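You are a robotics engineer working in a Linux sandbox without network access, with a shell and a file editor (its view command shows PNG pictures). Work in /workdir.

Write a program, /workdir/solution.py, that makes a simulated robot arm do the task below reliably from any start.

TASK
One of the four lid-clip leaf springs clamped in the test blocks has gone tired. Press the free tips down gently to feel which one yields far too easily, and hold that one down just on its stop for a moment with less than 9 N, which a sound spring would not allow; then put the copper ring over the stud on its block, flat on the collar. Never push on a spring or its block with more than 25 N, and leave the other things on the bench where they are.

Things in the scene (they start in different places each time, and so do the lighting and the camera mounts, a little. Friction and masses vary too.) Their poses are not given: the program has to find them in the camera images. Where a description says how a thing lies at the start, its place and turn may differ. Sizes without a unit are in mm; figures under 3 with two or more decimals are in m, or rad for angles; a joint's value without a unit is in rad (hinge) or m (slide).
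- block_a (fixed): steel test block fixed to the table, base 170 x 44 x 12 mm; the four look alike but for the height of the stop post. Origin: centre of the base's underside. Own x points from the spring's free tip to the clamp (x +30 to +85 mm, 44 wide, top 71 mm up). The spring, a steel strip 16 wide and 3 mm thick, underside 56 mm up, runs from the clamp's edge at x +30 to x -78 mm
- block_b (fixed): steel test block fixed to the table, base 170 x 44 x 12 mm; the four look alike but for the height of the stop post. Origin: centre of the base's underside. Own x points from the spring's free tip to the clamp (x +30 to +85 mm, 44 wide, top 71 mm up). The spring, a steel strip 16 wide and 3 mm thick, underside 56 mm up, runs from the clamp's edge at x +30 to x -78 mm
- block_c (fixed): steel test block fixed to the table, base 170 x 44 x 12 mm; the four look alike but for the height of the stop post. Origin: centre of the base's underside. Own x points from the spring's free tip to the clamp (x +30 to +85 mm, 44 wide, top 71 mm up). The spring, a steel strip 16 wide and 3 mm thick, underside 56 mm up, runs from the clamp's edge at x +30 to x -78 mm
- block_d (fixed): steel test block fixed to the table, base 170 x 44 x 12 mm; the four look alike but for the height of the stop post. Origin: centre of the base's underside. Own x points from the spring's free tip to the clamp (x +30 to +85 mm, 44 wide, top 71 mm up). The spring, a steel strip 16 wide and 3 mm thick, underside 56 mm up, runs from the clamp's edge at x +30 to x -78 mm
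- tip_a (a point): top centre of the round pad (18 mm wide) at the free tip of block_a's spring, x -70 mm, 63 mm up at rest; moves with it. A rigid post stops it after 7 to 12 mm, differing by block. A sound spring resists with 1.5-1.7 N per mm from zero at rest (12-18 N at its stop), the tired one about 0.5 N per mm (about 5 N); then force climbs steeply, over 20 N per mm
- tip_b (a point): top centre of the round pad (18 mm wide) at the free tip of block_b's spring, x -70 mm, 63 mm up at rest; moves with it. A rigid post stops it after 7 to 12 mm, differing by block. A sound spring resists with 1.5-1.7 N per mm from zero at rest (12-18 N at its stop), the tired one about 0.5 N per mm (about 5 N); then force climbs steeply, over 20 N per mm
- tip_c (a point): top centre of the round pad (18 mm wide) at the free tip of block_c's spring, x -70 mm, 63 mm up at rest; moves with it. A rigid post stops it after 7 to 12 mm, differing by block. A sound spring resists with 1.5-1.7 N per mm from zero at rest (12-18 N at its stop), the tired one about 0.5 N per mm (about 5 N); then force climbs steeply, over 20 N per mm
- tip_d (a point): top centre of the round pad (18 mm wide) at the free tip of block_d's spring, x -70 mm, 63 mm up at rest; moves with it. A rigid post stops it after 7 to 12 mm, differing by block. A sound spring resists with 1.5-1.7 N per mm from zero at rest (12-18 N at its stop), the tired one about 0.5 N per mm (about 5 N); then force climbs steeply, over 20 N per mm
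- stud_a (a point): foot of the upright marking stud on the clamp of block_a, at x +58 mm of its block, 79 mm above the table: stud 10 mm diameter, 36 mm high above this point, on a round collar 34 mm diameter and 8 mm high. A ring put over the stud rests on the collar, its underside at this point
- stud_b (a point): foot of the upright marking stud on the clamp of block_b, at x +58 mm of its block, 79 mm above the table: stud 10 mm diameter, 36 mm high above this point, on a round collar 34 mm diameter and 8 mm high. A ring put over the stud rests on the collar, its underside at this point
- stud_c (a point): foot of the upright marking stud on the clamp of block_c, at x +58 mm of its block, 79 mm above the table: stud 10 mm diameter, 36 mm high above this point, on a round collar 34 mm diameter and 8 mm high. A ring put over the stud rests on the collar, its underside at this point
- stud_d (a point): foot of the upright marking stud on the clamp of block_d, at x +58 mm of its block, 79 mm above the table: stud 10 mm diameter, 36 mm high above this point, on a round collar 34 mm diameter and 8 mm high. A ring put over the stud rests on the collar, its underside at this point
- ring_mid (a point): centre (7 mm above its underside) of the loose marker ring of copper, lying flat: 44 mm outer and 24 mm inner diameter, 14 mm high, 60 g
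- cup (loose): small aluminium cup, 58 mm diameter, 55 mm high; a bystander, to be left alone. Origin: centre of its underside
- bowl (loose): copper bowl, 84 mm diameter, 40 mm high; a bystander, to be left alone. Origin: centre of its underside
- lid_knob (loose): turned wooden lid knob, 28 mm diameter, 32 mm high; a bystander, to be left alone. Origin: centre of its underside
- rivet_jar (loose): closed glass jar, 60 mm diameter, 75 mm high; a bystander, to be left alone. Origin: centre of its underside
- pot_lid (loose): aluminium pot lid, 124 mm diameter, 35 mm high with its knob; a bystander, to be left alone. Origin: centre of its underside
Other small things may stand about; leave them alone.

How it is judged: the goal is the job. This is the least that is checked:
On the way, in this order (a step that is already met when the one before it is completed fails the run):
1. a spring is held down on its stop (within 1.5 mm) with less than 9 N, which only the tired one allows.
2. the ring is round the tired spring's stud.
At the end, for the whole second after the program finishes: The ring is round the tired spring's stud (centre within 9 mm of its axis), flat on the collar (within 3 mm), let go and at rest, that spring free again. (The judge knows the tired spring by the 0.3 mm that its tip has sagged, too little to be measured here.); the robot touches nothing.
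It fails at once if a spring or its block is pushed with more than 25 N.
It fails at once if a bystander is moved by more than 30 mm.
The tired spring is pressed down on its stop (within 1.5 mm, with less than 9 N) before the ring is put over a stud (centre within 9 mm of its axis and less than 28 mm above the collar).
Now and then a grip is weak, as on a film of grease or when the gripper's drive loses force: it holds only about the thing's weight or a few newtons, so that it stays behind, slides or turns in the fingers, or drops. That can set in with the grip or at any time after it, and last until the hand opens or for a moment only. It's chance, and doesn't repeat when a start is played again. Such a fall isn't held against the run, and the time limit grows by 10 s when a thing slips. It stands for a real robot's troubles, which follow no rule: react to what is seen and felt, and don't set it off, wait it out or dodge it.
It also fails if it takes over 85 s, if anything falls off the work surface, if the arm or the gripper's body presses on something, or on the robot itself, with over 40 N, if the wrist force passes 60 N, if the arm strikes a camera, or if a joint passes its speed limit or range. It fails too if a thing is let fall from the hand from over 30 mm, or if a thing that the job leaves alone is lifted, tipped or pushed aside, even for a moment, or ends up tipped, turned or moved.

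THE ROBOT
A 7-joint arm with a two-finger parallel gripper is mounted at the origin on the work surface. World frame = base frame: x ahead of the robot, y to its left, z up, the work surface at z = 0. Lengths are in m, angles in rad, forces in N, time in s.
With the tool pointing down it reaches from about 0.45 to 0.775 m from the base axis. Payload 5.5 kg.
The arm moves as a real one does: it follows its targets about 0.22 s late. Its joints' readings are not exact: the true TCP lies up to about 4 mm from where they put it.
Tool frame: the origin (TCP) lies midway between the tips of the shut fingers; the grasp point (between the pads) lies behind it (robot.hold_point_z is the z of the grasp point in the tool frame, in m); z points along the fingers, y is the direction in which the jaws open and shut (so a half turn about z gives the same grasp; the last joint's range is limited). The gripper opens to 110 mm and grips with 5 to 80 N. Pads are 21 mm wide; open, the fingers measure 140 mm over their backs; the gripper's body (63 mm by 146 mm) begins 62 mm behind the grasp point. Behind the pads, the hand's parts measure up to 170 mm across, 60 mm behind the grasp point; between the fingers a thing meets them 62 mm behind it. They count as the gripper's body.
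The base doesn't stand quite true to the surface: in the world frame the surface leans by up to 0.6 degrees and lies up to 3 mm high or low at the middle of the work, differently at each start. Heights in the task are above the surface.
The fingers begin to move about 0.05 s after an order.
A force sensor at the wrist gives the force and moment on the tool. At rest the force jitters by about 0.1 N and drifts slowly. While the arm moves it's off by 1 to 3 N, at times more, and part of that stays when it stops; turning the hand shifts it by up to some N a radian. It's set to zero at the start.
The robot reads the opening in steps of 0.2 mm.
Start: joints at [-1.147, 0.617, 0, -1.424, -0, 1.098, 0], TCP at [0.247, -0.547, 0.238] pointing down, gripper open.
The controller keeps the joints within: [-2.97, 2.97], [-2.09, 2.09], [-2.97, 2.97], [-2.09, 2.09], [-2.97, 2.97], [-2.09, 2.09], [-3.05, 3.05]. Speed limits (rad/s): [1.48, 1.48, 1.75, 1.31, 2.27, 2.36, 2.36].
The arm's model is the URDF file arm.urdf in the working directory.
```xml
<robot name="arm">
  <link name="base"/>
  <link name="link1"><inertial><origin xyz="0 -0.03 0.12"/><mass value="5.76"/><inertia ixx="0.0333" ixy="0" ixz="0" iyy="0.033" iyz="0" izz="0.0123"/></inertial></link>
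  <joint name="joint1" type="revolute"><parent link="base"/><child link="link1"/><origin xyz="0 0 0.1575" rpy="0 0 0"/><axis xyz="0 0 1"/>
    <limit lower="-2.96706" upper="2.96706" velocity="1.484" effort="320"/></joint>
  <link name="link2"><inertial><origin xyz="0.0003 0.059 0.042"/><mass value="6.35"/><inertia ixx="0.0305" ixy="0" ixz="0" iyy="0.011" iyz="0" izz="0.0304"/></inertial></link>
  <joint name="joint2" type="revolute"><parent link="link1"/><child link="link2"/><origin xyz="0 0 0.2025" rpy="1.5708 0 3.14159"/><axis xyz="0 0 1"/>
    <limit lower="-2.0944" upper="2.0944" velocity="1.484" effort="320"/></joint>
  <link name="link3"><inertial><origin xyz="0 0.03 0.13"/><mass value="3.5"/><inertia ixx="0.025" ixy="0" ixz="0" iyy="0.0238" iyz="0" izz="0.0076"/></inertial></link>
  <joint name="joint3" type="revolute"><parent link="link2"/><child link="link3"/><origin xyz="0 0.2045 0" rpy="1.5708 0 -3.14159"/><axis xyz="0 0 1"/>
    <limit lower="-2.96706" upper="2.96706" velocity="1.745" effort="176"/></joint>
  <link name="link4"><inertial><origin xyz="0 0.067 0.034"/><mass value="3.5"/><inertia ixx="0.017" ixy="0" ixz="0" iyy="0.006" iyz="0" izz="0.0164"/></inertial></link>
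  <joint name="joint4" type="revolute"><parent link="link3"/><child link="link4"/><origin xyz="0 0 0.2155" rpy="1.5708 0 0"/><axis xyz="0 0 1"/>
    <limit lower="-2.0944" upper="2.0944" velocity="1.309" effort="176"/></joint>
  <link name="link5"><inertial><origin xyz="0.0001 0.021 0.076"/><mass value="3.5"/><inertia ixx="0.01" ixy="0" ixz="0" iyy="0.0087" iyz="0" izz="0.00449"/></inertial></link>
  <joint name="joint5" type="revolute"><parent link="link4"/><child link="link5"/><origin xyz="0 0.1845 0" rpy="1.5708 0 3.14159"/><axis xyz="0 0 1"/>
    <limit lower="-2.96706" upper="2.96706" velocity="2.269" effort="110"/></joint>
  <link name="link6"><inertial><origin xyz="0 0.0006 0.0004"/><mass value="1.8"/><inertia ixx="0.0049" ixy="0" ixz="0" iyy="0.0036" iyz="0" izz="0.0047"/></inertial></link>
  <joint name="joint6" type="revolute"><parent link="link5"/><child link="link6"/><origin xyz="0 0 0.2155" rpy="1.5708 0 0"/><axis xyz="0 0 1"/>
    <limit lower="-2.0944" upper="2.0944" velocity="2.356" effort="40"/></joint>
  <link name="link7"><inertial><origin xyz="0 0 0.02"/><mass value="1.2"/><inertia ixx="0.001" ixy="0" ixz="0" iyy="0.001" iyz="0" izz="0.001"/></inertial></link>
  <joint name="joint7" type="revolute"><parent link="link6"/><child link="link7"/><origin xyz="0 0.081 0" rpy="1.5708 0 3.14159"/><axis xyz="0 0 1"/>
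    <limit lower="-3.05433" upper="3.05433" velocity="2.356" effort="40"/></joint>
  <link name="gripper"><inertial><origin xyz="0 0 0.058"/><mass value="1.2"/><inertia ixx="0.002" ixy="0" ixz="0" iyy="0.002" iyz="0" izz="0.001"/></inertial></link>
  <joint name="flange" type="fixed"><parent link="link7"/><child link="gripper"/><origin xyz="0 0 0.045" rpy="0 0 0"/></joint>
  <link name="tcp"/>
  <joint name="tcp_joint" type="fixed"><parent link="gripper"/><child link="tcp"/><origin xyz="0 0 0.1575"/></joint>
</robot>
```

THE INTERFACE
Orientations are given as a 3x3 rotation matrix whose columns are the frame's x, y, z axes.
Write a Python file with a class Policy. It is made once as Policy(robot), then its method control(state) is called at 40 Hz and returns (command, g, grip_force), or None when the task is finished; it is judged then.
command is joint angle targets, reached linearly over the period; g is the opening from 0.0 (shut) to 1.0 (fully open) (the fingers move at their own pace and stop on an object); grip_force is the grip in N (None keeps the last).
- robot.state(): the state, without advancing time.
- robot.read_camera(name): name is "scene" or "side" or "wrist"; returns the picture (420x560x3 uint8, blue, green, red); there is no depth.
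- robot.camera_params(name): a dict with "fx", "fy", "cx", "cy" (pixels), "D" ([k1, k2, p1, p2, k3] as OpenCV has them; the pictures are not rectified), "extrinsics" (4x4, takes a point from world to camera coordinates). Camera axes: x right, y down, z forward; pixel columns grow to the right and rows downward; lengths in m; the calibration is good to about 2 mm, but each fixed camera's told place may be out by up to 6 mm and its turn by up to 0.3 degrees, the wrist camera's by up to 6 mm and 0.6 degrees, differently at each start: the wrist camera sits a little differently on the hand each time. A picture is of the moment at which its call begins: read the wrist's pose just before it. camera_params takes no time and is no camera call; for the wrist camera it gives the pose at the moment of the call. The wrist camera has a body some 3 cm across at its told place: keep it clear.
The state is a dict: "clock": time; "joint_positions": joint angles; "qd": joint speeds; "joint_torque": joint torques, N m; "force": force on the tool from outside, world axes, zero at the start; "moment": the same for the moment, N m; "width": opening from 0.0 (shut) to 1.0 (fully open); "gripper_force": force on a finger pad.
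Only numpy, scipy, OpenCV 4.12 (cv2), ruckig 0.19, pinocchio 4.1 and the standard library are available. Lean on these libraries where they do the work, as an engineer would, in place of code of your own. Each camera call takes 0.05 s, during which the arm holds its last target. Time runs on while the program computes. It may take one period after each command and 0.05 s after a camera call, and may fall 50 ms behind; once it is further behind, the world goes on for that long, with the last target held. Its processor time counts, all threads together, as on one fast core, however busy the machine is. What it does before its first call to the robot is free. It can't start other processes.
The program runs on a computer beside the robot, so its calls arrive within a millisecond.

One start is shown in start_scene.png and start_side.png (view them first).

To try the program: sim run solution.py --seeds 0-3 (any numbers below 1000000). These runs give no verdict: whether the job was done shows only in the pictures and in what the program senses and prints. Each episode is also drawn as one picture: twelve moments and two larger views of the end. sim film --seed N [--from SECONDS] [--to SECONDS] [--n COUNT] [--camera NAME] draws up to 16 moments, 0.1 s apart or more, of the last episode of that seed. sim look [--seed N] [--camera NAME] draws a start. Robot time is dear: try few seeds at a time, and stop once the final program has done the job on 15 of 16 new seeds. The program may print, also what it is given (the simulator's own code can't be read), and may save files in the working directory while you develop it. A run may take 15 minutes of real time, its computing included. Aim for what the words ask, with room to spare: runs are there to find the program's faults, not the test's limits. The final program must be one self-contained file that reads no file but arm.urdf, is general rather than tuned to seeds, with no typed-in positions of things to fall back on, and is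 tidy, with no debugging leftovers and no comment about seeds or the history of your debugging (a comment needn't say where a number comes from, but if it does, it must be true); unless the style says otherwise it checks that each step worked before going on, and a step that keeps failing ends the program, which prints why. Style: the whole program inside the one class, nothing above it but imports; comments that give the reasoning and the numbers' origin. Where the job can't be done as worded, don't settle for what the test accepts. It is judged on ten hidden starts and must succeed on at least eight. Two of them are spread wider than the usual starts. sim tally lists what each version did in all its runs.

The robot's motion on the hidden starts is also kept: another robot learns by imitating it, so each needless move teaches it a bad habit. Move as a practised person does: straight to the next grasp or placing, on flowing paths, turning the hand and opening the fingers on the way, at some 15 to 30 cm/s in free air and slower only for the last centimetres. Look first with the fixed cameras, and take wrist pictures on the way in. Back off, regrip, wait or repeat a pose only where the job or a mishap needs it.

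View /workdir/start_scene.png

View /workdir/start_side.png

```bash
cd /workdir; ls -la; sim --help; sim run --help; sim look --help; sim film --help; nproc; python3 -V; cat arm.urdf | head -5
```

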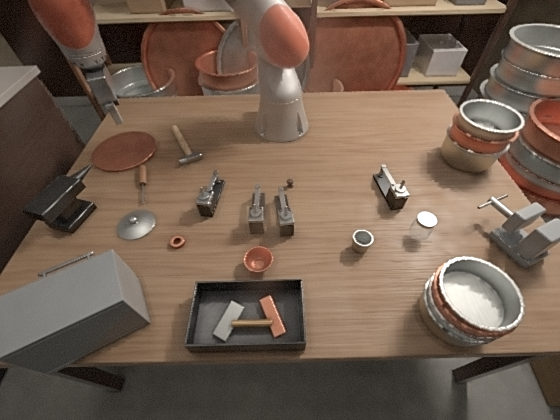

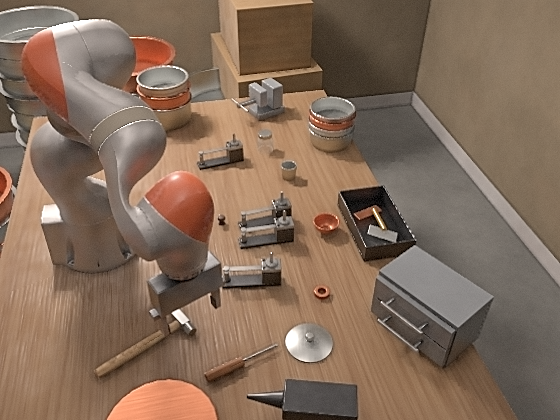

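```text
total 720
drwxr-xr-x  3 agent agent   4096 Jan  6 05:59 .
drwxr-xr-x 23 root  root    4096 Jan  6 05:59 ..
-rw-r--r--  1 agent agent   3287 Jan  1  1970 arm.urdf
drwxr-xr-x  2 agent agent   4096 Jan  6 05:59 pics
-rw-r--r--  1 agent agent 350556 Jan  1  1970 start_scene.png
-rw-r--r--  1 agent agent 366428 Jan  1  1970 start_side.png
usage: sim [-h] {run,look,film,tally} ...

positional arguments:
  {run,look,film,tally}

options:
  -h, --help            show this help message and exit
usage: sim run [-h] [--seeds SEEDS] [--film] program

positional arguments:
  program

options:
  -h, --help     show this help message and exit
  --seeds SEEDS
  --film
usage: sim look [-h] [--seed SEED] [--camera CAMERA]

options:
  -h, --help       show this help message and exit
  --seed SEED
  --camera CAMERA
usage: sim film [-h] [--seed SEED] [--from START] [--to STOP] [--n N]
                [--camera CAMERA]

options:
  -h, --help       show this help message and exit
  --seed SEED
  --from START
  --to STOP
  --n N
  --camera CAMERA
4
Python 3.13.15
<robot name="arm">
  <link name="base"/>
  <link name="link1"><inertial><origin xyz="0 -0.03 0.12"/><mass value="5.76"/><inertia ixx="0.0333" ixy="0" ixz="0" iyy="0.033" iyz="0" izz="0.0123"/></inertial></link>
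  <joint name="joint1" type="revolute"><parent link="base"/><child link="link1"/><origin xyz="0 0 0.1575" rpy="0 0 0"/><axis xyz="0 0 1"/>
    <limit lower="-2.96706" upper="2.96706" velocity="1.484" effort="320"/></joint>
```

```bash
cd /workdir; for s in 0 1 2; do sim look --seed $s; done; sim look --seed 0 --camera wrist; ls pics; sim tally; python3 -c "import cv2,scipy,ruckig,pinocchio;print(cv2.__version__,scipy.__version__)"; python3 -c "import matplotlib"
```

```text
picture: /workdir/pics/look_1.png
picture: /workdir/pics/look_2.png
picture: /workdir/pics/look_3.png
picture: /workdir/pics/look_4.png
look_1.png
look_2.png
look_3.png
look_4.png
no runs yet
4.12.0 1.16.1
Traceback (most recent call last):
  File "<string>", line 1, in <module>
    import matplotlib
ModuleNotFoundError: No module named 'matplotlib'
```

View /workdir/pics/look_1.png

View /workdir/pics/look_2.png

View /workdir/pics/look_4.png

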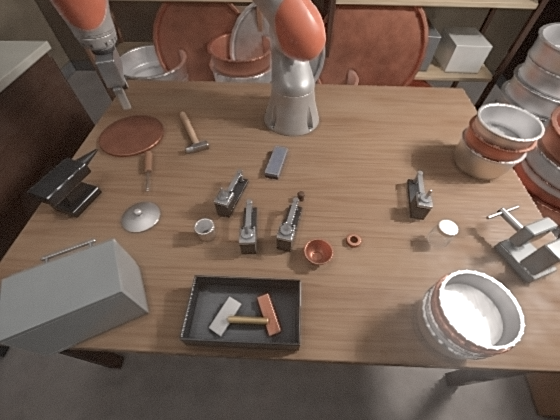

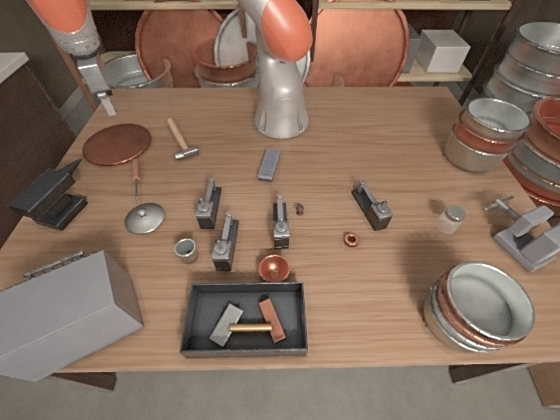

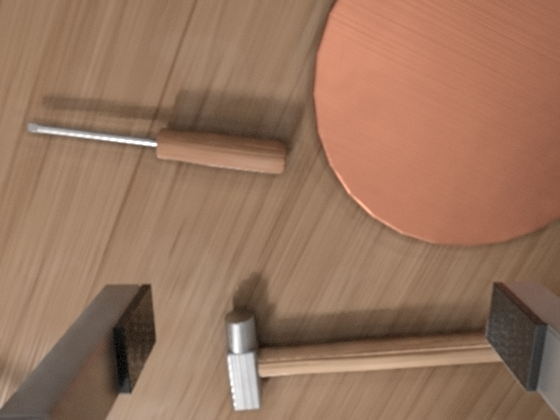

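```bash
cd /workdir; mkdir -p dev data; cat > dev/cap.py <<'E'
import numpy as np, pickle, hashlib
class Policy:
    def __init__(s, robot):
        s.r=robot
        d={}
        for n in ("scene","side","wrist"):
            d[n+"_p"]=robot.camera_params(n); d[n]=robot.read_camera(n)
        d["state"]=robot.state()
        h=hashlib.md5(d["scene"].tobytes()).hexdigest()[:8]
        pickle.dump(d,open(f"/workdir/data/cap_{h}.pkl","wb"))
        print("saved",h, robot.hold_point_z, [a for a in dir(robot) if a[0]!='_'])
    def control(s,st): return None
E
time sim run dev/cap.py --seeds 0-11; ls data
```

```text
seed 0: ran (1.45 s)
  peaks (forces smoothed over 0.04 s; joint_speed as a share of its limit): {'wrist_N': 0.03, 'joint_speed': 0.0}
  printed:
    saved b51fb476 -0.0125 ['Unreachable', 'camera_params', 'hold_point_z', 'read_camera', 'state']
seed 1: ran (1.45 s)
  peaks (forces smoothed over 0.04 s; joint_speed as a share of its limit): {'wrist_N': 0.03, 'joint_speed': 0.0}
  printed:
    saved e9f6d490 -0.0125 ['Unreachable', 'camera_params', 'hold_point_z', 'read_camera', 'state']
seed 2: ran (1.45 s)
  peaks (forces smoothed over 0.04 s; joint_speed as a share of its limit): {'wrist_N': 0.03, 'joint_speed': 0.0}
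  printed:
    saved 4018a31d -0.0125 ['Unreachable', 'camera_params', 'hold_point_z', 'read_camera', 'state']
seed 3: ran (1.45 s)
  peaks (forces smoothed over 0.04 s; joint_speed as a share of its limit): {'wrist_N': 0.03, 'joint_speed': 0.0}
  printed:
    saved 242d2243 -0.0125 ['Unreachable', 'camera_params', 'hold_point_z', 'read_camera', 'state']
seed 4: ran (1.45 s)
  peaks (forces smoothed over 0.04 s; joint_speed as a share of its limit): {'wrist_N': 0.03, 'joint_speed': 0.0}
  printed:
    saved 4152daa6 -0.0125 ['Unreachable', 'camera_params', 'hold_point_z', 'read_camera', 'state']
seed 5: ran (1.45 s)
  peaks (forces smoothed over 0.04 s; joint_speed as a share of its limit): {'wrist_N': 0.02, 'joint_speed': 0.0}
  printed:
    saved 07c47bdc -0.0125 ['Unreachable', 'camera_params', 'hold_point_z', 'read_camera', 'state']
seed 6: ran (1.45 s)
  peaks (forces smoothed over 0.04 s; joint_speed as a share of its limit): {'wrist_N': 0.04, 'joint_speed': 0.0}
  printed:
    saved 6b4c15a0 -0.0125 ['Unreachable', 'camera_params', 'hold_point_z', 'read_camera', 'state']
seed 7: ran (1.45 s)
  peaks (forces smoothed over 0.04 s; joint_speed as a share of its limit): {'wrist_N': 0.05, 'joint_speed': 0.0}
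  printed:
    saved a27fa760 -0.0125 ['Unreachable', 'camera_params', 'hold_point_z', 'read_camera', 'state']
seed 8: ran (1.45 s)
  peaks (forces smoothed over 0.04 s; joint_speed as a share of its limit): {'wrist_N': 0.02, 'joint_speed': 0.0}
  printed:
    saved c2cd8556 -0.0125 ['Unreachable', 'camera_params', 'hold_point_z', 'read_camera', 'state']
seed 9: ran (1.45 s)
  peaks (forces smoothed over 0.04 s; joint_speed as a share of its limit): {'wrist_N': 0.03, 'joint_speed': 0.0}
  printed:
    saved 52910105 -0.0125 ['Unreachable', 'camera_params', 'hold_point_z', 'read_camera', 'state']
seed 10: ran (1.45 s)
  peaks (forces smoothed over 0.04 s; joint_speed as a share of its limit): {'wrist_N': 0.03, 'joint_speed': 0.0}
  printed:
    saved 5a74cca5 -0.0125 ['Unreachable', 'camera_params', 'hold_point_z', 'read_camera', 'state']
seed 11: ran (1.45 s)
  peaks (forces smoothed over 0.04 s; joint_speed as a share of its limit): {'wrist_N': 0.04, 'joint_speed': 0.0}
  printed:
    saved 742ee983 -0.0125 ['Unreachable', 'camera_params', 'hold_point_z', 'read_camera', 'state']
12 run
cap_07c47bdc.pkl
cap_242d2243.pkl
cap_4018a31d.pkl
cap_4152daa6.pkl
cap_52910105.pkl
cap_5a74cca5.pkl
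cap_6b4c15a0.pkl
cap_742ee983.pkl
cap_a27fa760.pkl
cap_b51fb476.pkl
cap_c2cd8556.pkl
cap_e9f6d490.pkl

real	0m24.967s
user	0m0.033s
sys	0m0.004s
```

```bash
cd /workdir; i=0; for h in b51fb476 e9f6d490 4018a31d 242d2243 4152daa6 07c47bdc 6b4c15a0 a27fa760 c2cd8556 52910105 5a74cca5 742ee983; do mv data/cap_$h.pkl data/s$i.pkl; i=$((i+1)); done
cat > dev/v.py <<'E'
import pickle,numpy as np,cv2
np.set_printoptions(precision=4,suppress=True)
for i in (0,1):
    d=pickle.load(open(f"data/s{i}.pkl","rb"))
    for n in ("scene","side","wrist"):
        p=d[n+"_p"]; print(n,{k:v for k,v in p.items() if k!="extrinsics"}); print(np.linalg.inv(np.array(p["extrinsics"])))
    print(d["state"])
for n,(x0,x1,y0,y1) in (("scene",(110,490,130,310)),("side",(130,400,90,350))):
    t=[cv2.resize(pickle.load(open(f"data/s{i}.pkl","rb"))[n][y0:y1,x0:x1],None,fx=1.7,fy=1.7,interpolation=cv2.INTER_CUBIC) for i in range(12)]
    c=3 if n=="scene" else 4
    cv2.imwrite(f"pics/m_{n}.png",np.vstack([np.hstack(t[i:i+c]) for i in range(0,12,c)]))
E
python3 dev/v.py
```

View /workdir/pics/m_scene.png

View /workdir/pics/m_side.png

```text
scene {'fx': 280.1028059766023, 'fy': 280.1028059766023, 'cx': 280.6528293990634, 'cy': 212.48835334455936, 'D': array([-0.0083,  0.    ,  0.    ,  0.    ,  0.    ])}
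[[-0.0419  0.8035 -0.5938  1.0688]
 [ 0.9991  0.0405 -0.0157 -0.0082]
 [ 0.0115 -0.5939 -0.8045  0.7589]
 [ 0.      0.      0.      1.    ]]
side {'fx': 554.7386829206456, 'fy': 554.7386829206456, 'cx': 278.3572201979528, 'cy': 210.93397057337285, 'D': array([0.0467, 0.    , 0.    , 0.    , 0.    ])}
[[ 0.9778 -0.1249  0.1684  0.2807]
 [-0.2096 -0.6022  0.7703 -1.3779]
 [ 0.0052 -0.7885 -0.615   1.1505]
 [ 0.      0.      0.      1.    ]]
wrist {'fx': 459.7017595322212, 'fy': 459.7017595322212, 'cx': 287.24962245448876, 'cy': 207.69252371685954, 'D': array([0.0184, 0.    , 0.    , 0.    , 0.    ])}
[[-0.9116 -0.3943 -0.1165  0.2845]
 [-0.4111  0.8746  0.257  -0.609 ]
 [ 0.0005  0.2821 -0.9594  0.3744]
 [ 0.      0.      0.      1.    ]]
{'clock': 0.15, 'joint_positions': array([-1.147 ,  0.6173, -0.    , -1.4244, -0.    ,  1.0983,  0.    ]), 'qd': array([-0.0006,  0.0003, -0.0002,  0.0002, -0.0004, -0.0004, -0.0003]), 'joint_torque': array([ -0.1092, -59.8857,  -0.4633,  24.7757,  -0.5959,  -0.054 ,
         0.0107]), 'force': array([-0.0104,  0.0678, -0.0812]), 'moment': array([ 0.0123,  0.0048, -0.0015]), 'gripper_force': 0.0, 'width': 1.0008325791855204}
scene {'fx': 280.1028059766023, 'fy': 280.1028059766023, 'cx': 280.6528293990634, 'cy': 212.48835334455936, 'D': array([-0.0083,  0.    ,  0.    ,  0.    ,  0.    ])}
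[[ 0.0185  0.7844 -0.62    1.0774]
 [ 0.9998 -0.0106  0.0163 -0.025 ]
 [ 0.0062 -0.6201 -0.7845  0.7135]
 [ 0.      0.      0.      1.    ]]
side {'fx': 554.7386829206456, 'fy': 554.7386829206456, 'cx': 278.3572201979528, 'cy': 210.93397057337285, 'D': array([0.0467, 0.    , 0.    , 0.    , 0.    ])}
[[ 0.9722 -0.1688  0.1625  0.2898]
 [-0.2324 -0.606   0.7608 -1.3565]
 [-0.03   -0.7774 -0.6283  1.1727]
 [ 0.      0.      0.      1.    ]]
wrist {'fx': 459.7017595322212, 'fy': 459.7017595322212, 'cx': 287.24962245448876, 'cy': 207.69252371685954, 'D': array([0.0184, 0.    , 0.    , 0.    , 0.    ])}
[[-0.9116 -0.3943 -0.1165  0.2845]
 [-0.4111  0.8746  0.257  -0.609 ]
 [ 0.0005  0.2821 -0.9594  0.3744]
 [ 0.      0.      0.      1.    ]]
{'clock': 0.15, 'joint_positions': array([-1.147 ,  0.6173,  0.    , -1.4244, -0.    ,  1.0983,  0.    ]), 'qd': array([ 0.    , -0.0007, -0.0002,  0.0004,  0.0003,  0.0009,  0.0003]), 'joint_torque': array([  0.4939, -59.9681,  -0.2251,  24.7334,  -0.6226,   0.0383,
         0.0331]), 'force': array([ 0.0602, -0.0194,  0.008 ]), 'moment': array([-0.0063, -0.0019, -0.0075]), 'gripper_force': 0.0, 'width': 1.0008325791855204}
```

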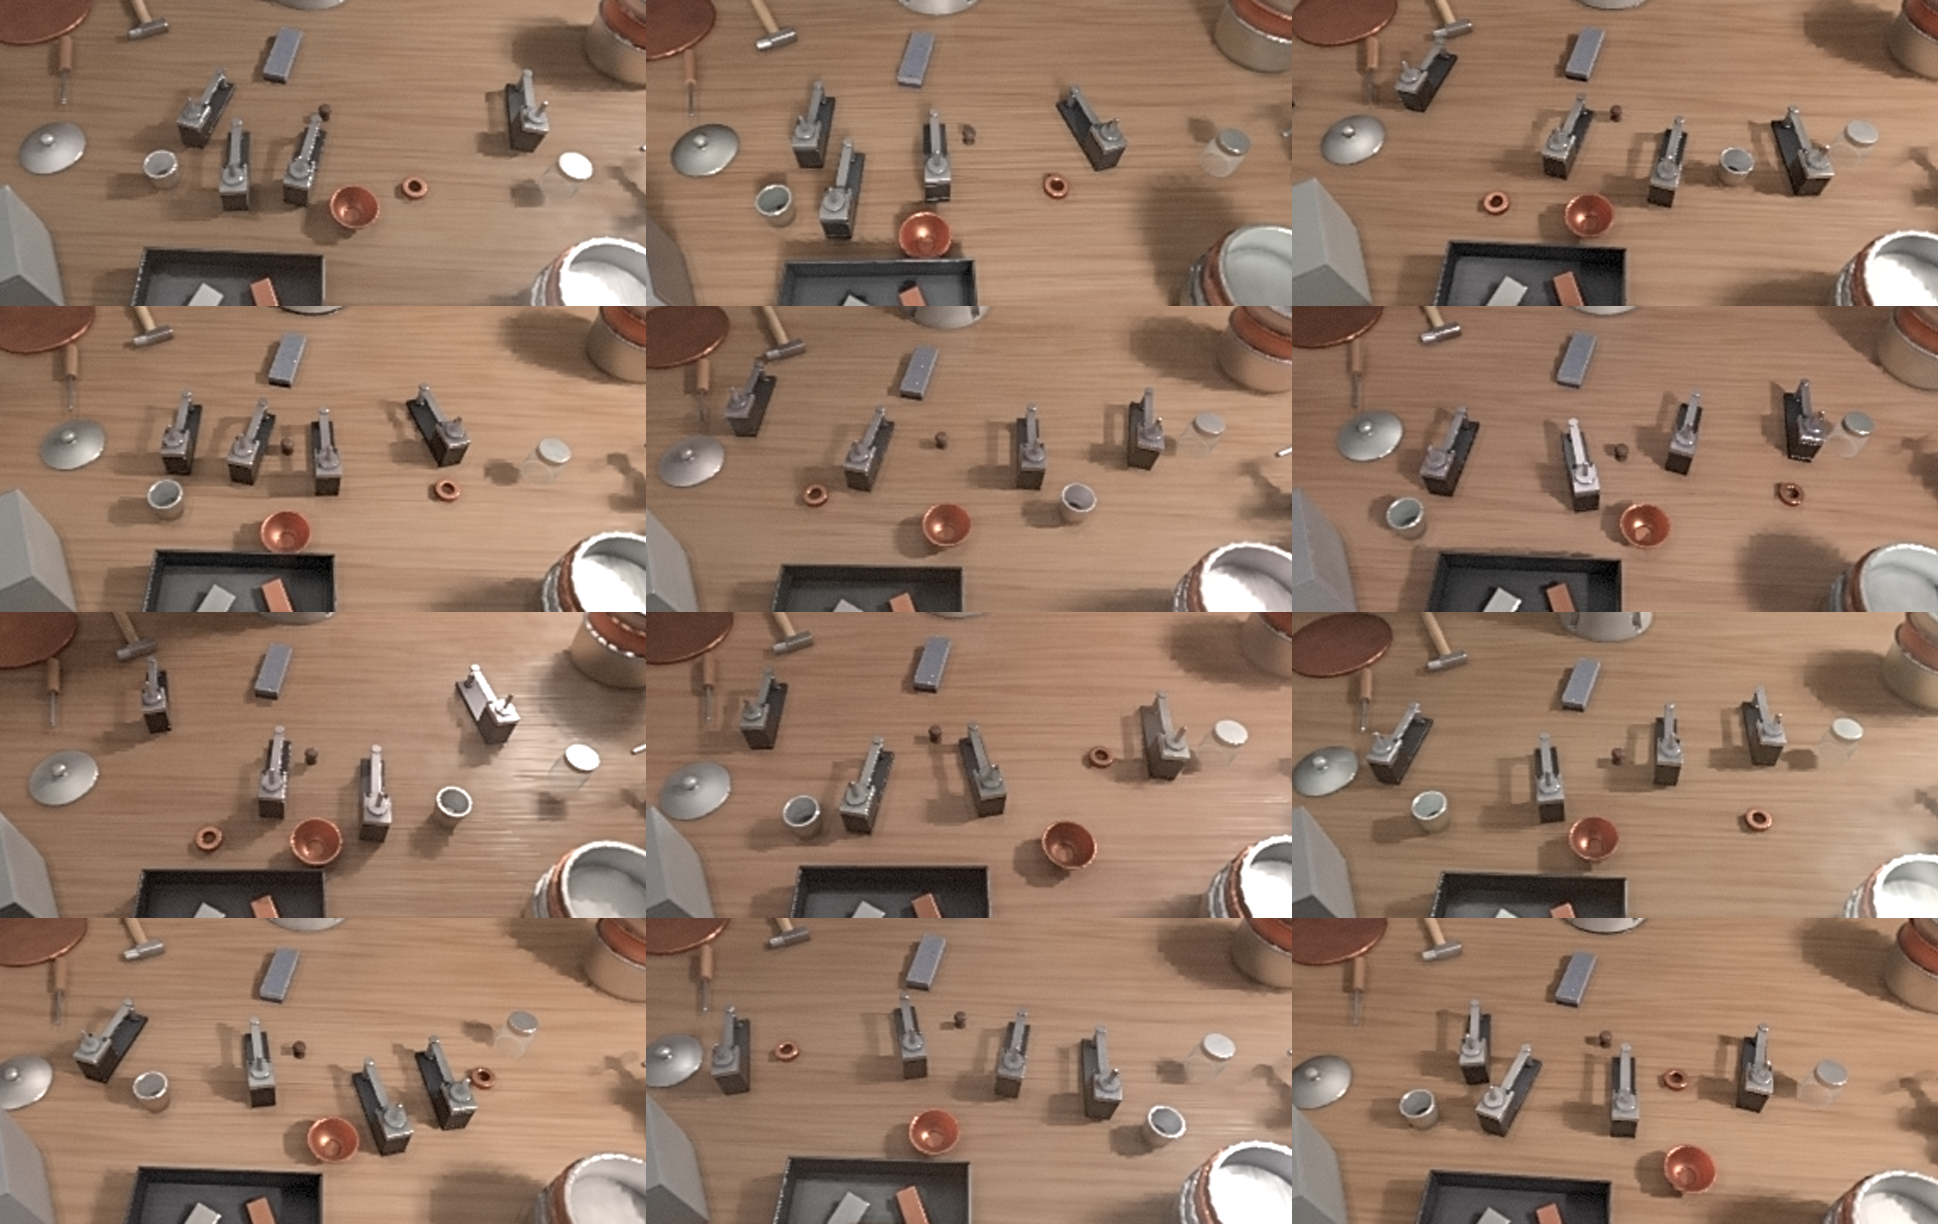

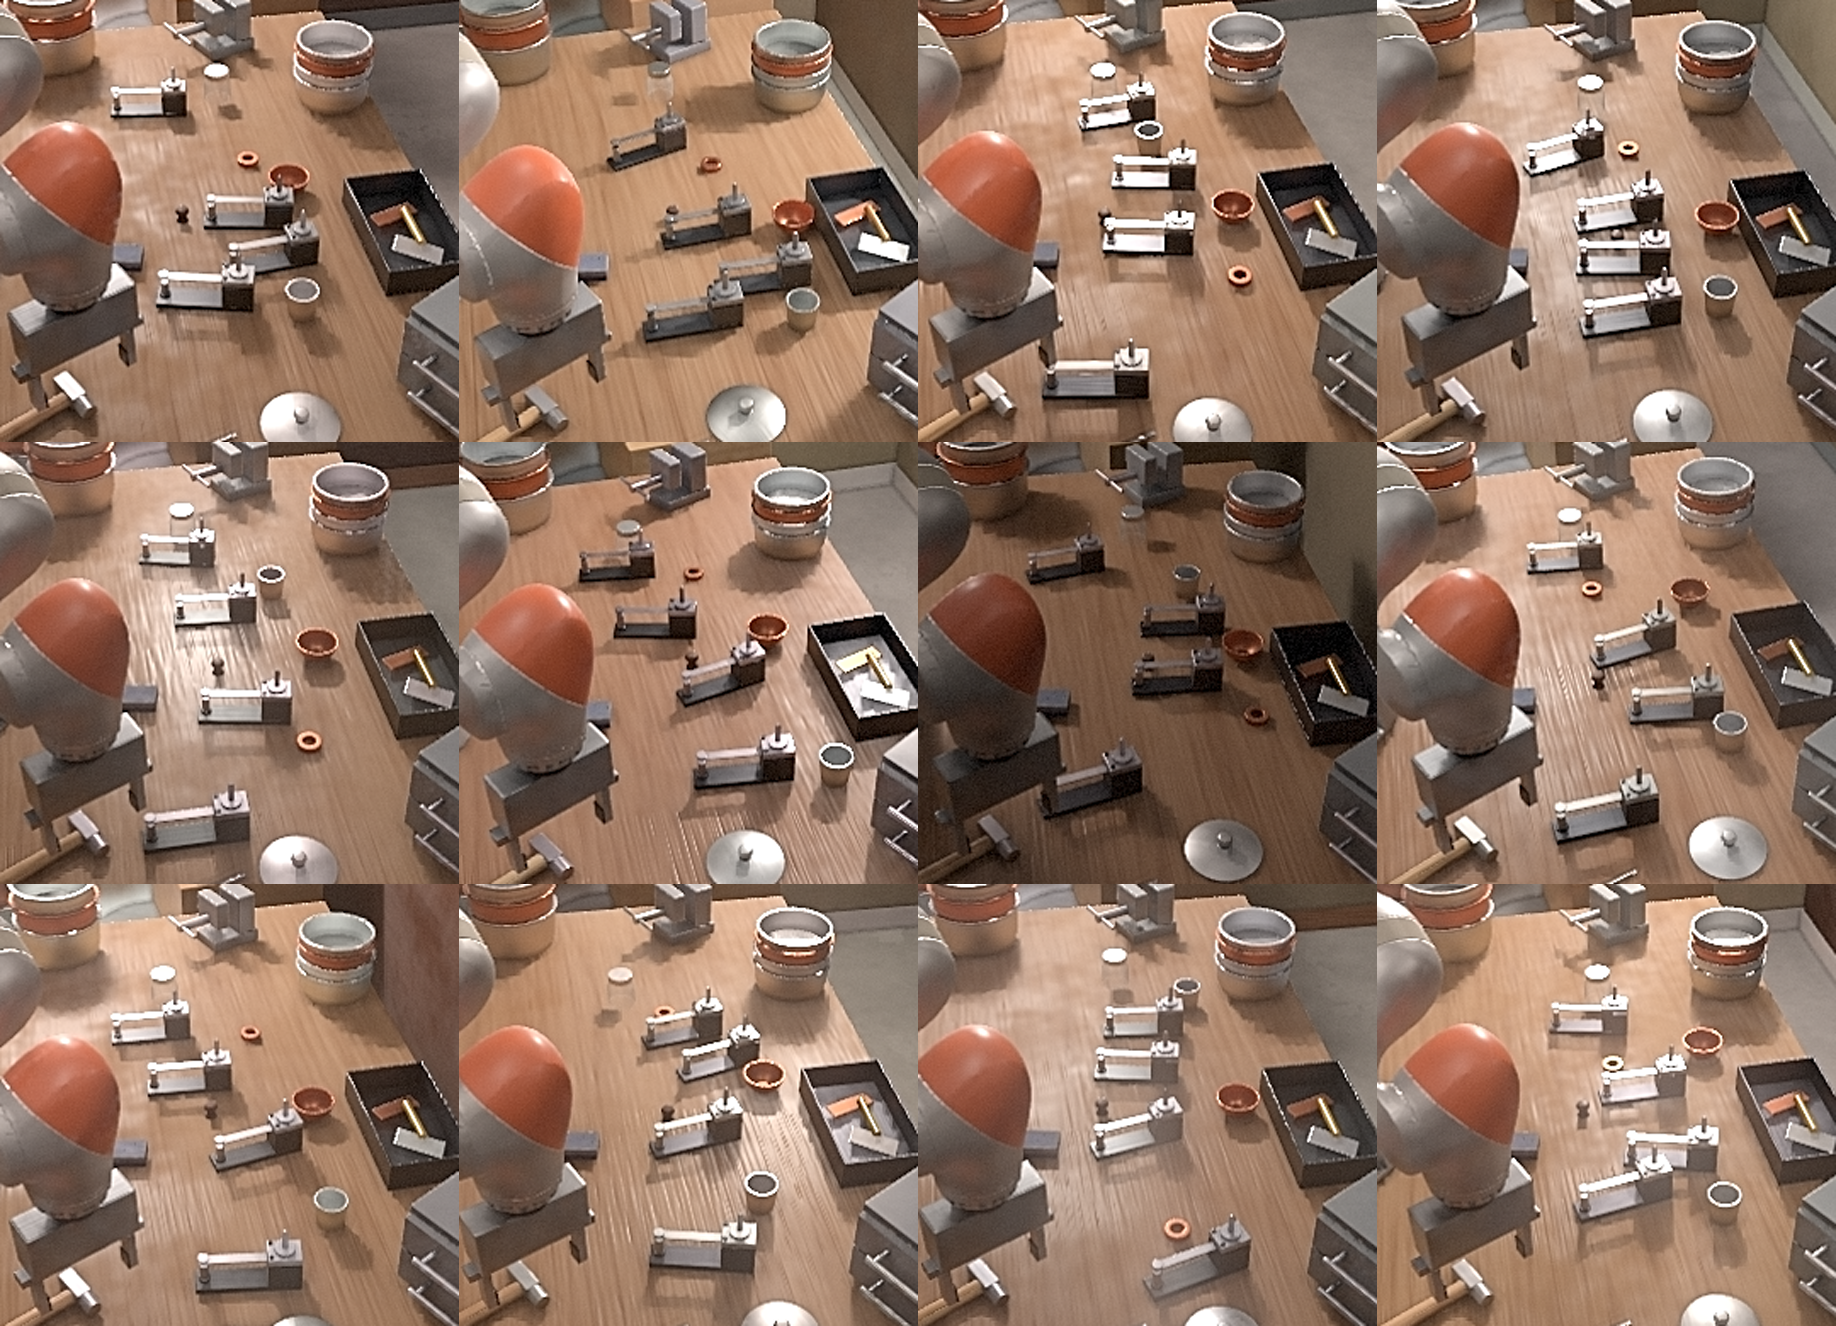

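```bash
cd /workdir; cat > dev/v2.py <<'E'
import pickle,numpy as np,cv2
def proj(p,P):
    E=np.array(p["extrinsics"]); c=P@E[:3,:3].T+E[:3,3]; n=c[...,:2]/c[...,2:]
    n=n*(1+p["D"][0]*(n**2).sum(-1,keepdims=True)); return n*[p["fx"],p["fy"]]+[p["cx"],p["cy"]]
X,Y=np.meshgrid(np.arange(.33,.85,.002),np.arange(-.55,.55,.002),indexing="ij")
rows=[]
for i,n in ((0,"scene"),(6,"scene"),(9,"scene"),(3,"side"),(6,"side"),(10,"side")):
    d=pickle.load(open(f"data/s{i}.pkl","rb"))
    uv=proj(d[n+"_p"],np.dstack([X,Y,0*X+.01])).astype(np.float32)
    im=cv2.remap(d[n],uv,None,cv2.INTER_CUBIC); f=np.log(im.astype(np.float32)+4)
    a=f[...,2]-f[...,0]; b=(f[...,2]-f[...,1])
    g=lambda v:cv2.cvtColor(np.clip(v*255,0,255).astype(np.uint8),cv2.COLOR_GRAY2BGR)
    rows.append(np.hstack([im,g(a),g(b*1.3)]))
cv2.imwrite("pics/a.png",np.vstack(rows))
t=[pickle.load(open(f"data/s{i}.pkl","rb"))["wrist"] for i in range(6)]
cv2.imwrite("pics/b.png",np.vstack([np.hstack(t[:3]),np.hstack(t[3:])]))
E
python3 dev/v2.py
```

View /workdir/pics/a.png

View /workdir/pics/b.png

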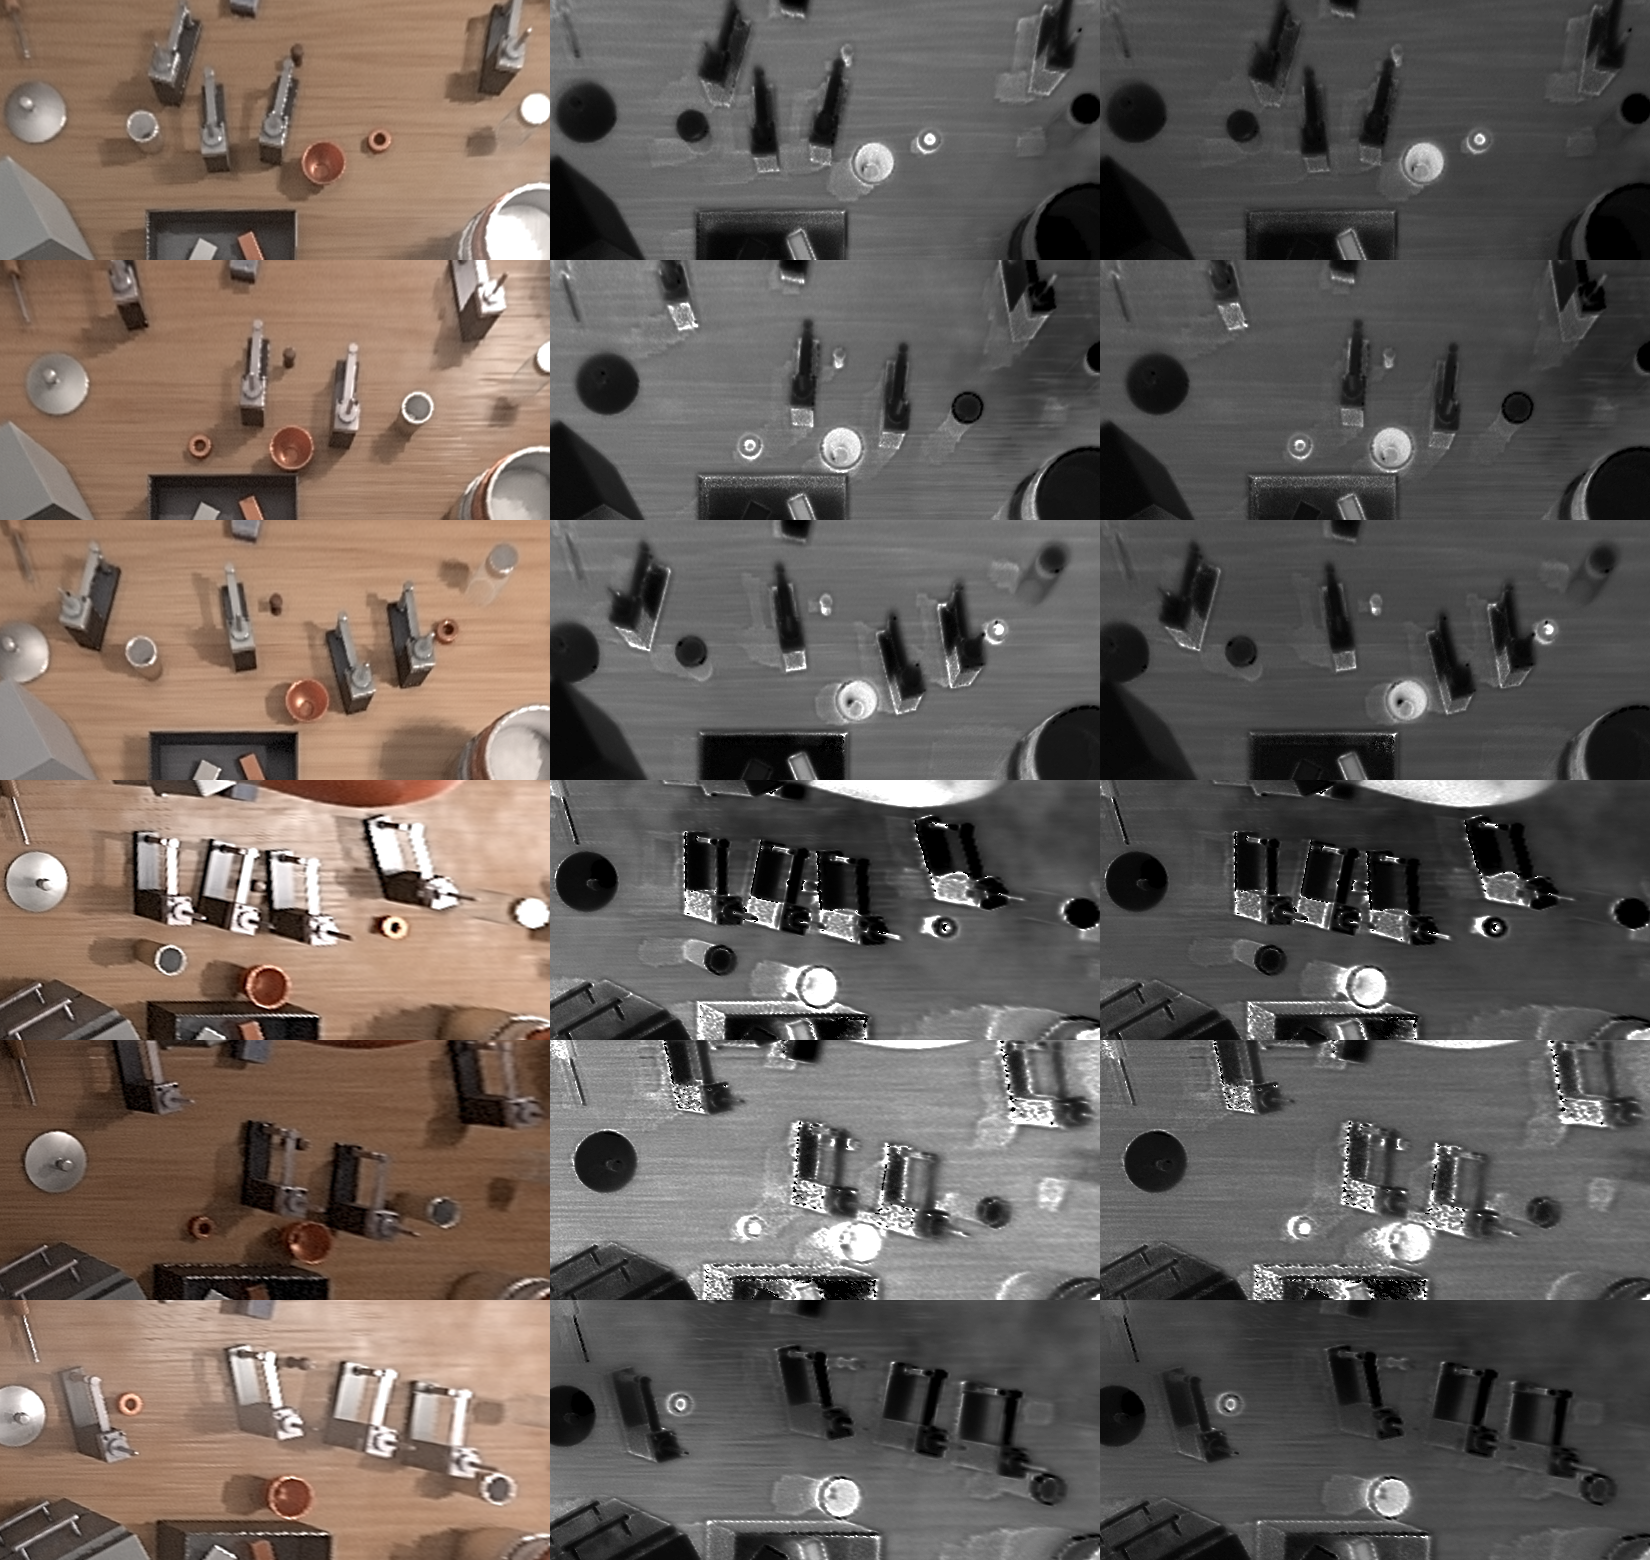

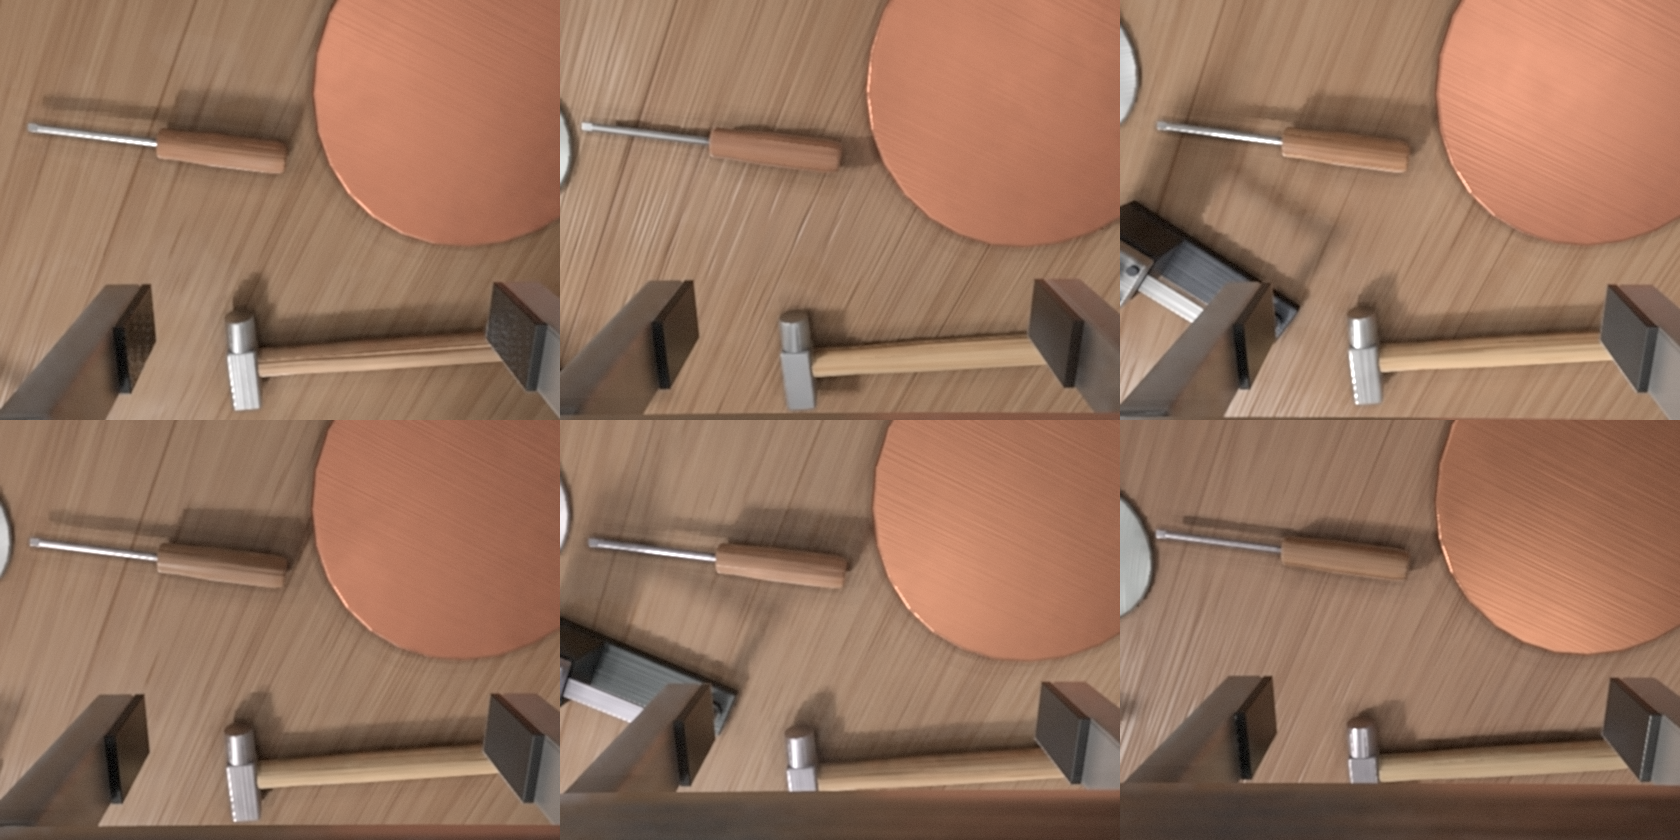

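```bash
cd /workdir; cat > dev/p1.py <<'E'
import pickle,numpy as np,cv2,time,sys
def proj(p,P):
    E=np.array(p["extrinsics"]); c=P@E[:3,:3].T+E[:3,3]; n=c[...,:2]/c[...,2:]
    n=n*(1+p["D"][0]*(n**2).sum(-1,keepdims=True)); return n*[p["fx"],p["fy"]]+[p["cx"],p["cy"]]
S=.005
X,Y=np.meshgrid(np.arange(.2,.92,S),np.arange(-.65,.65,S),indexing="ij")
def grey(im):
    f=im.astype(np.float32); c=(f[...,2]-f[...,0])/(f[...,2]+f[...,0]+20)
    bg=cv2.medianBlur(np.clip(c*400,0,255).astype(np.uint8),61).astype(np.float32)/400
    return np.clip(1.6*(1-c/np.maximum(bg,.06))-.2,0,1)
def detect(d):
    k=np.arange(-22,23)*S; U,V=np.meshgrid(k,k,indexing="ij")
    L={}
    for z in (.012,.065):
        L[z]=[cv2.remap(cv2.GaussianBlur(grey(d[n]),(0,0),.7),proj(d[n+"_p"],np.dstack([X,Y,0*X+z])).astype(np.float32),None,cv2.INTER_LINEAR) for n in ("scene","side")]
        L[z]=np.minimum(*L[z])
    yaws=np.radians(np.arange(0,360,10)); sc=[]
    for a in yaws:
        x=U*np.cos(a)+V*np.sin(a); y=-U*np.sin(a)+V*np.cos(a)
        box=lambda x0,x1,w:((x>x0)&(x<x1)&(abs(y)<w)).astype(np.float32)
        n=lambda m:m/m.sum()
        strip,clamp,base=box(-.078,.03,.008),box(.03,.085,.022),box(-.085,.03,.022)
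        out=box(-.105,.105,.042)*(1-box(-.085,.03,.015))*(1-box(.022,.093,.03))
        sc.append(cv2.filter2D(L[.065],-1,.5*n(strip)+.5*n(clamp)-n(out))+.3*cv2.filter2D(L[.012],-1,n(base)-n(box(-.105,.105,.042)-box(-.09,.09,.027))))
    sc=np.array(sc); best=sc.max(0); res=[]
    for _ in range(7):
        i=np.unravel_index(best.argmax(),best.shape); res.append((X[i],Y[i],(yaws[sc[:,i[0],i[1]].argmax()]+np.pi)%(2*np.pi)-np.pi,best[i]))
        a=res[-1][2]; x=(X-X[i])*np.cos(a)+(Y-Y[i])*np.sin(a); y=-(X-X[i])*np.sin(a)+(Y-Y[i])*np.cos(a)
        best[(abs(x)<.12)&(abs(y)<.045)]=-1
    return np.array(res)
if __name__=="__main__":
  np.set_printoptions(precision=3,suppress=True,linewidth=200)
  for i in range(12):
    d=pickle.load(open(f"data/s{i}.pkl","rb")); t=time.time(); r=detect(d); print(i,round(time.time()-t,2)); print(r.T)
E
python3 dev/p1.py
```

```text
0 1.21
[[ 0.57   0.455  0.59   0.425  0.91   0.875  0.885]
 [ 0.01  -0.19  -0.12   0.445 -0.125  0.     0.55 ]
 [-0.175 -0.175  0.    -0.175 -1.571 -2.967 -0.524]
 [ 0.983  0.926  0.901  0.813  0.626  0.555  0.469]]
1 1.19
[[ 0.495  0.865  0.63   0.805  0.565  0.87   0.505]
 [-0.24  -0.01  -0.175 -0.15  -0.02  -0.38   0.265]
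 [ 0.    -2.967  0.    -1.396  0.    -1.92   0.349]
 [ 0.771  0.736  0.639  0.616  0.607  0.604  0.572]]
2 1.19
[[ 0.585  0.535  0.55   0.39   0.86   0.825  0.91 ]
 [ 0.125 -0.06   0.36  -0.375  0.    -0.15  -0.12 ]
 [-0.175 -0.175  0.175 -0.175 -2.967 -1.92  -1.571]
 [ 0.922  0.885  0.777  0.674  0.671  0.627  0.566]]
3 1.19
[[ 0.555  0.49   0.91   0.52   0.825  0.535  0.81 ]
 [ 0.02   0.23  -0.145 -0.25  -0.155 -0.11  -0.015]
 [ 0.175  0.349 -1.571  0.    -1.92  -0.175 -1.745]
 [ 0.65   0.619  0.558  0.556  0.551  0.511  0.497]]
4 1.26
[[ 0.515  0.505  0.39   0.45   0.9    0.655  0.905]
 [-0.13   0.175 -0.395  0.405 -0.355  0.605 -0.51 ]
 [-0.175  0.     0.    -0.175  0.     1.571  2.094]
 [ 0.86   0.811  0.79   0.747  0.434  0.408  0.383]]
5 1.21
[[ 0.585  0.56   0.805  0.49   0.905  0.82   0.91 ]
 [-0.035 -0.27  -0.15   0.17   0.525  0.01  -0.15 ]
 [ 0.175  0.    -1.396 -0.175  2.618 -1.92  -1.745]
 [ 0.857  0.84   0.674  0.622  0.593  0.564  0.528]]
6 1.19
[[ 0.385  0.575  0.62   0.4    0.875  0.88   0.715]
 [-0.29  -0.04   0.135  0.385  0.005  0.555  0.63 ]
 [ 0.175  0.     0.     0.175 -2.967 -0.524  2.793]
 [ 0.789  0.784  0.715  0.672  0.608  0.483  0.469]]
7 1.18
[[ 0.605  0.575  0.43   0.5    0.83   0.67   0.825]
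 [-0.155  0.04  -0.375  0.38   0.58  -0.215 -0.155]
 [-0.175  0.175  0.     0.    -0.698  1.745 -1.92 ]
 [ 0.87   0.8    0.763  0.615  0.564  0.533  0.492]]
8 1.17
[[ 0.565  0.42   0.475  0.49   0.81   0.89   0.545]
 [-0.105  0.305  0.12  -0.395  0.495  0.54  -0.46 ]
 [ 0.175  0.     0.    -0.175  1.047 -1.047  1.571]
 [ 0.717  0.675  0.661  0.653  0.498  0.47   0.442]]
9 1.17
[[ 0.63   0.54   0.575  0.495  0.815  0.87   0.865]
 [ 0.14  -0.075  0.255 -0.35  -0.15   0.56  -0.385]
 [ 0.349  0.175  0.175 -0.175 -1.92  -0.524 -1.745]
 [ 0.875  0.869  0.808  0.793  0.578  0.395  0.381]]
10 1.36
[[ 0.555  0.54   0.51   0.58   0.885  0.825  0.82 ]
 [-0.39   0.135 -0.065  0.285  0.55  -0.155  0.51 ]
 [ 0.349 -0.175  0.175  0.    -0.524 -1.571  0.873]
 [ 0.9    0.834  0.765  0.737  0.572  0.498  0.434]]
11 1.36
[[ 0.585  0.495  0.6    0.52   0.82   0.87   0.88 ]
 [ 0.055 -0.23  -0.145  0.295 -0.155 -0.405  0.54 ]
 [ 0.     0.175 -0.175 -0.175 -1.92  -1.571 -0.524]
 [ 0.953  0.932  0.918  0.897  0.663  0.464  0.455]]
```

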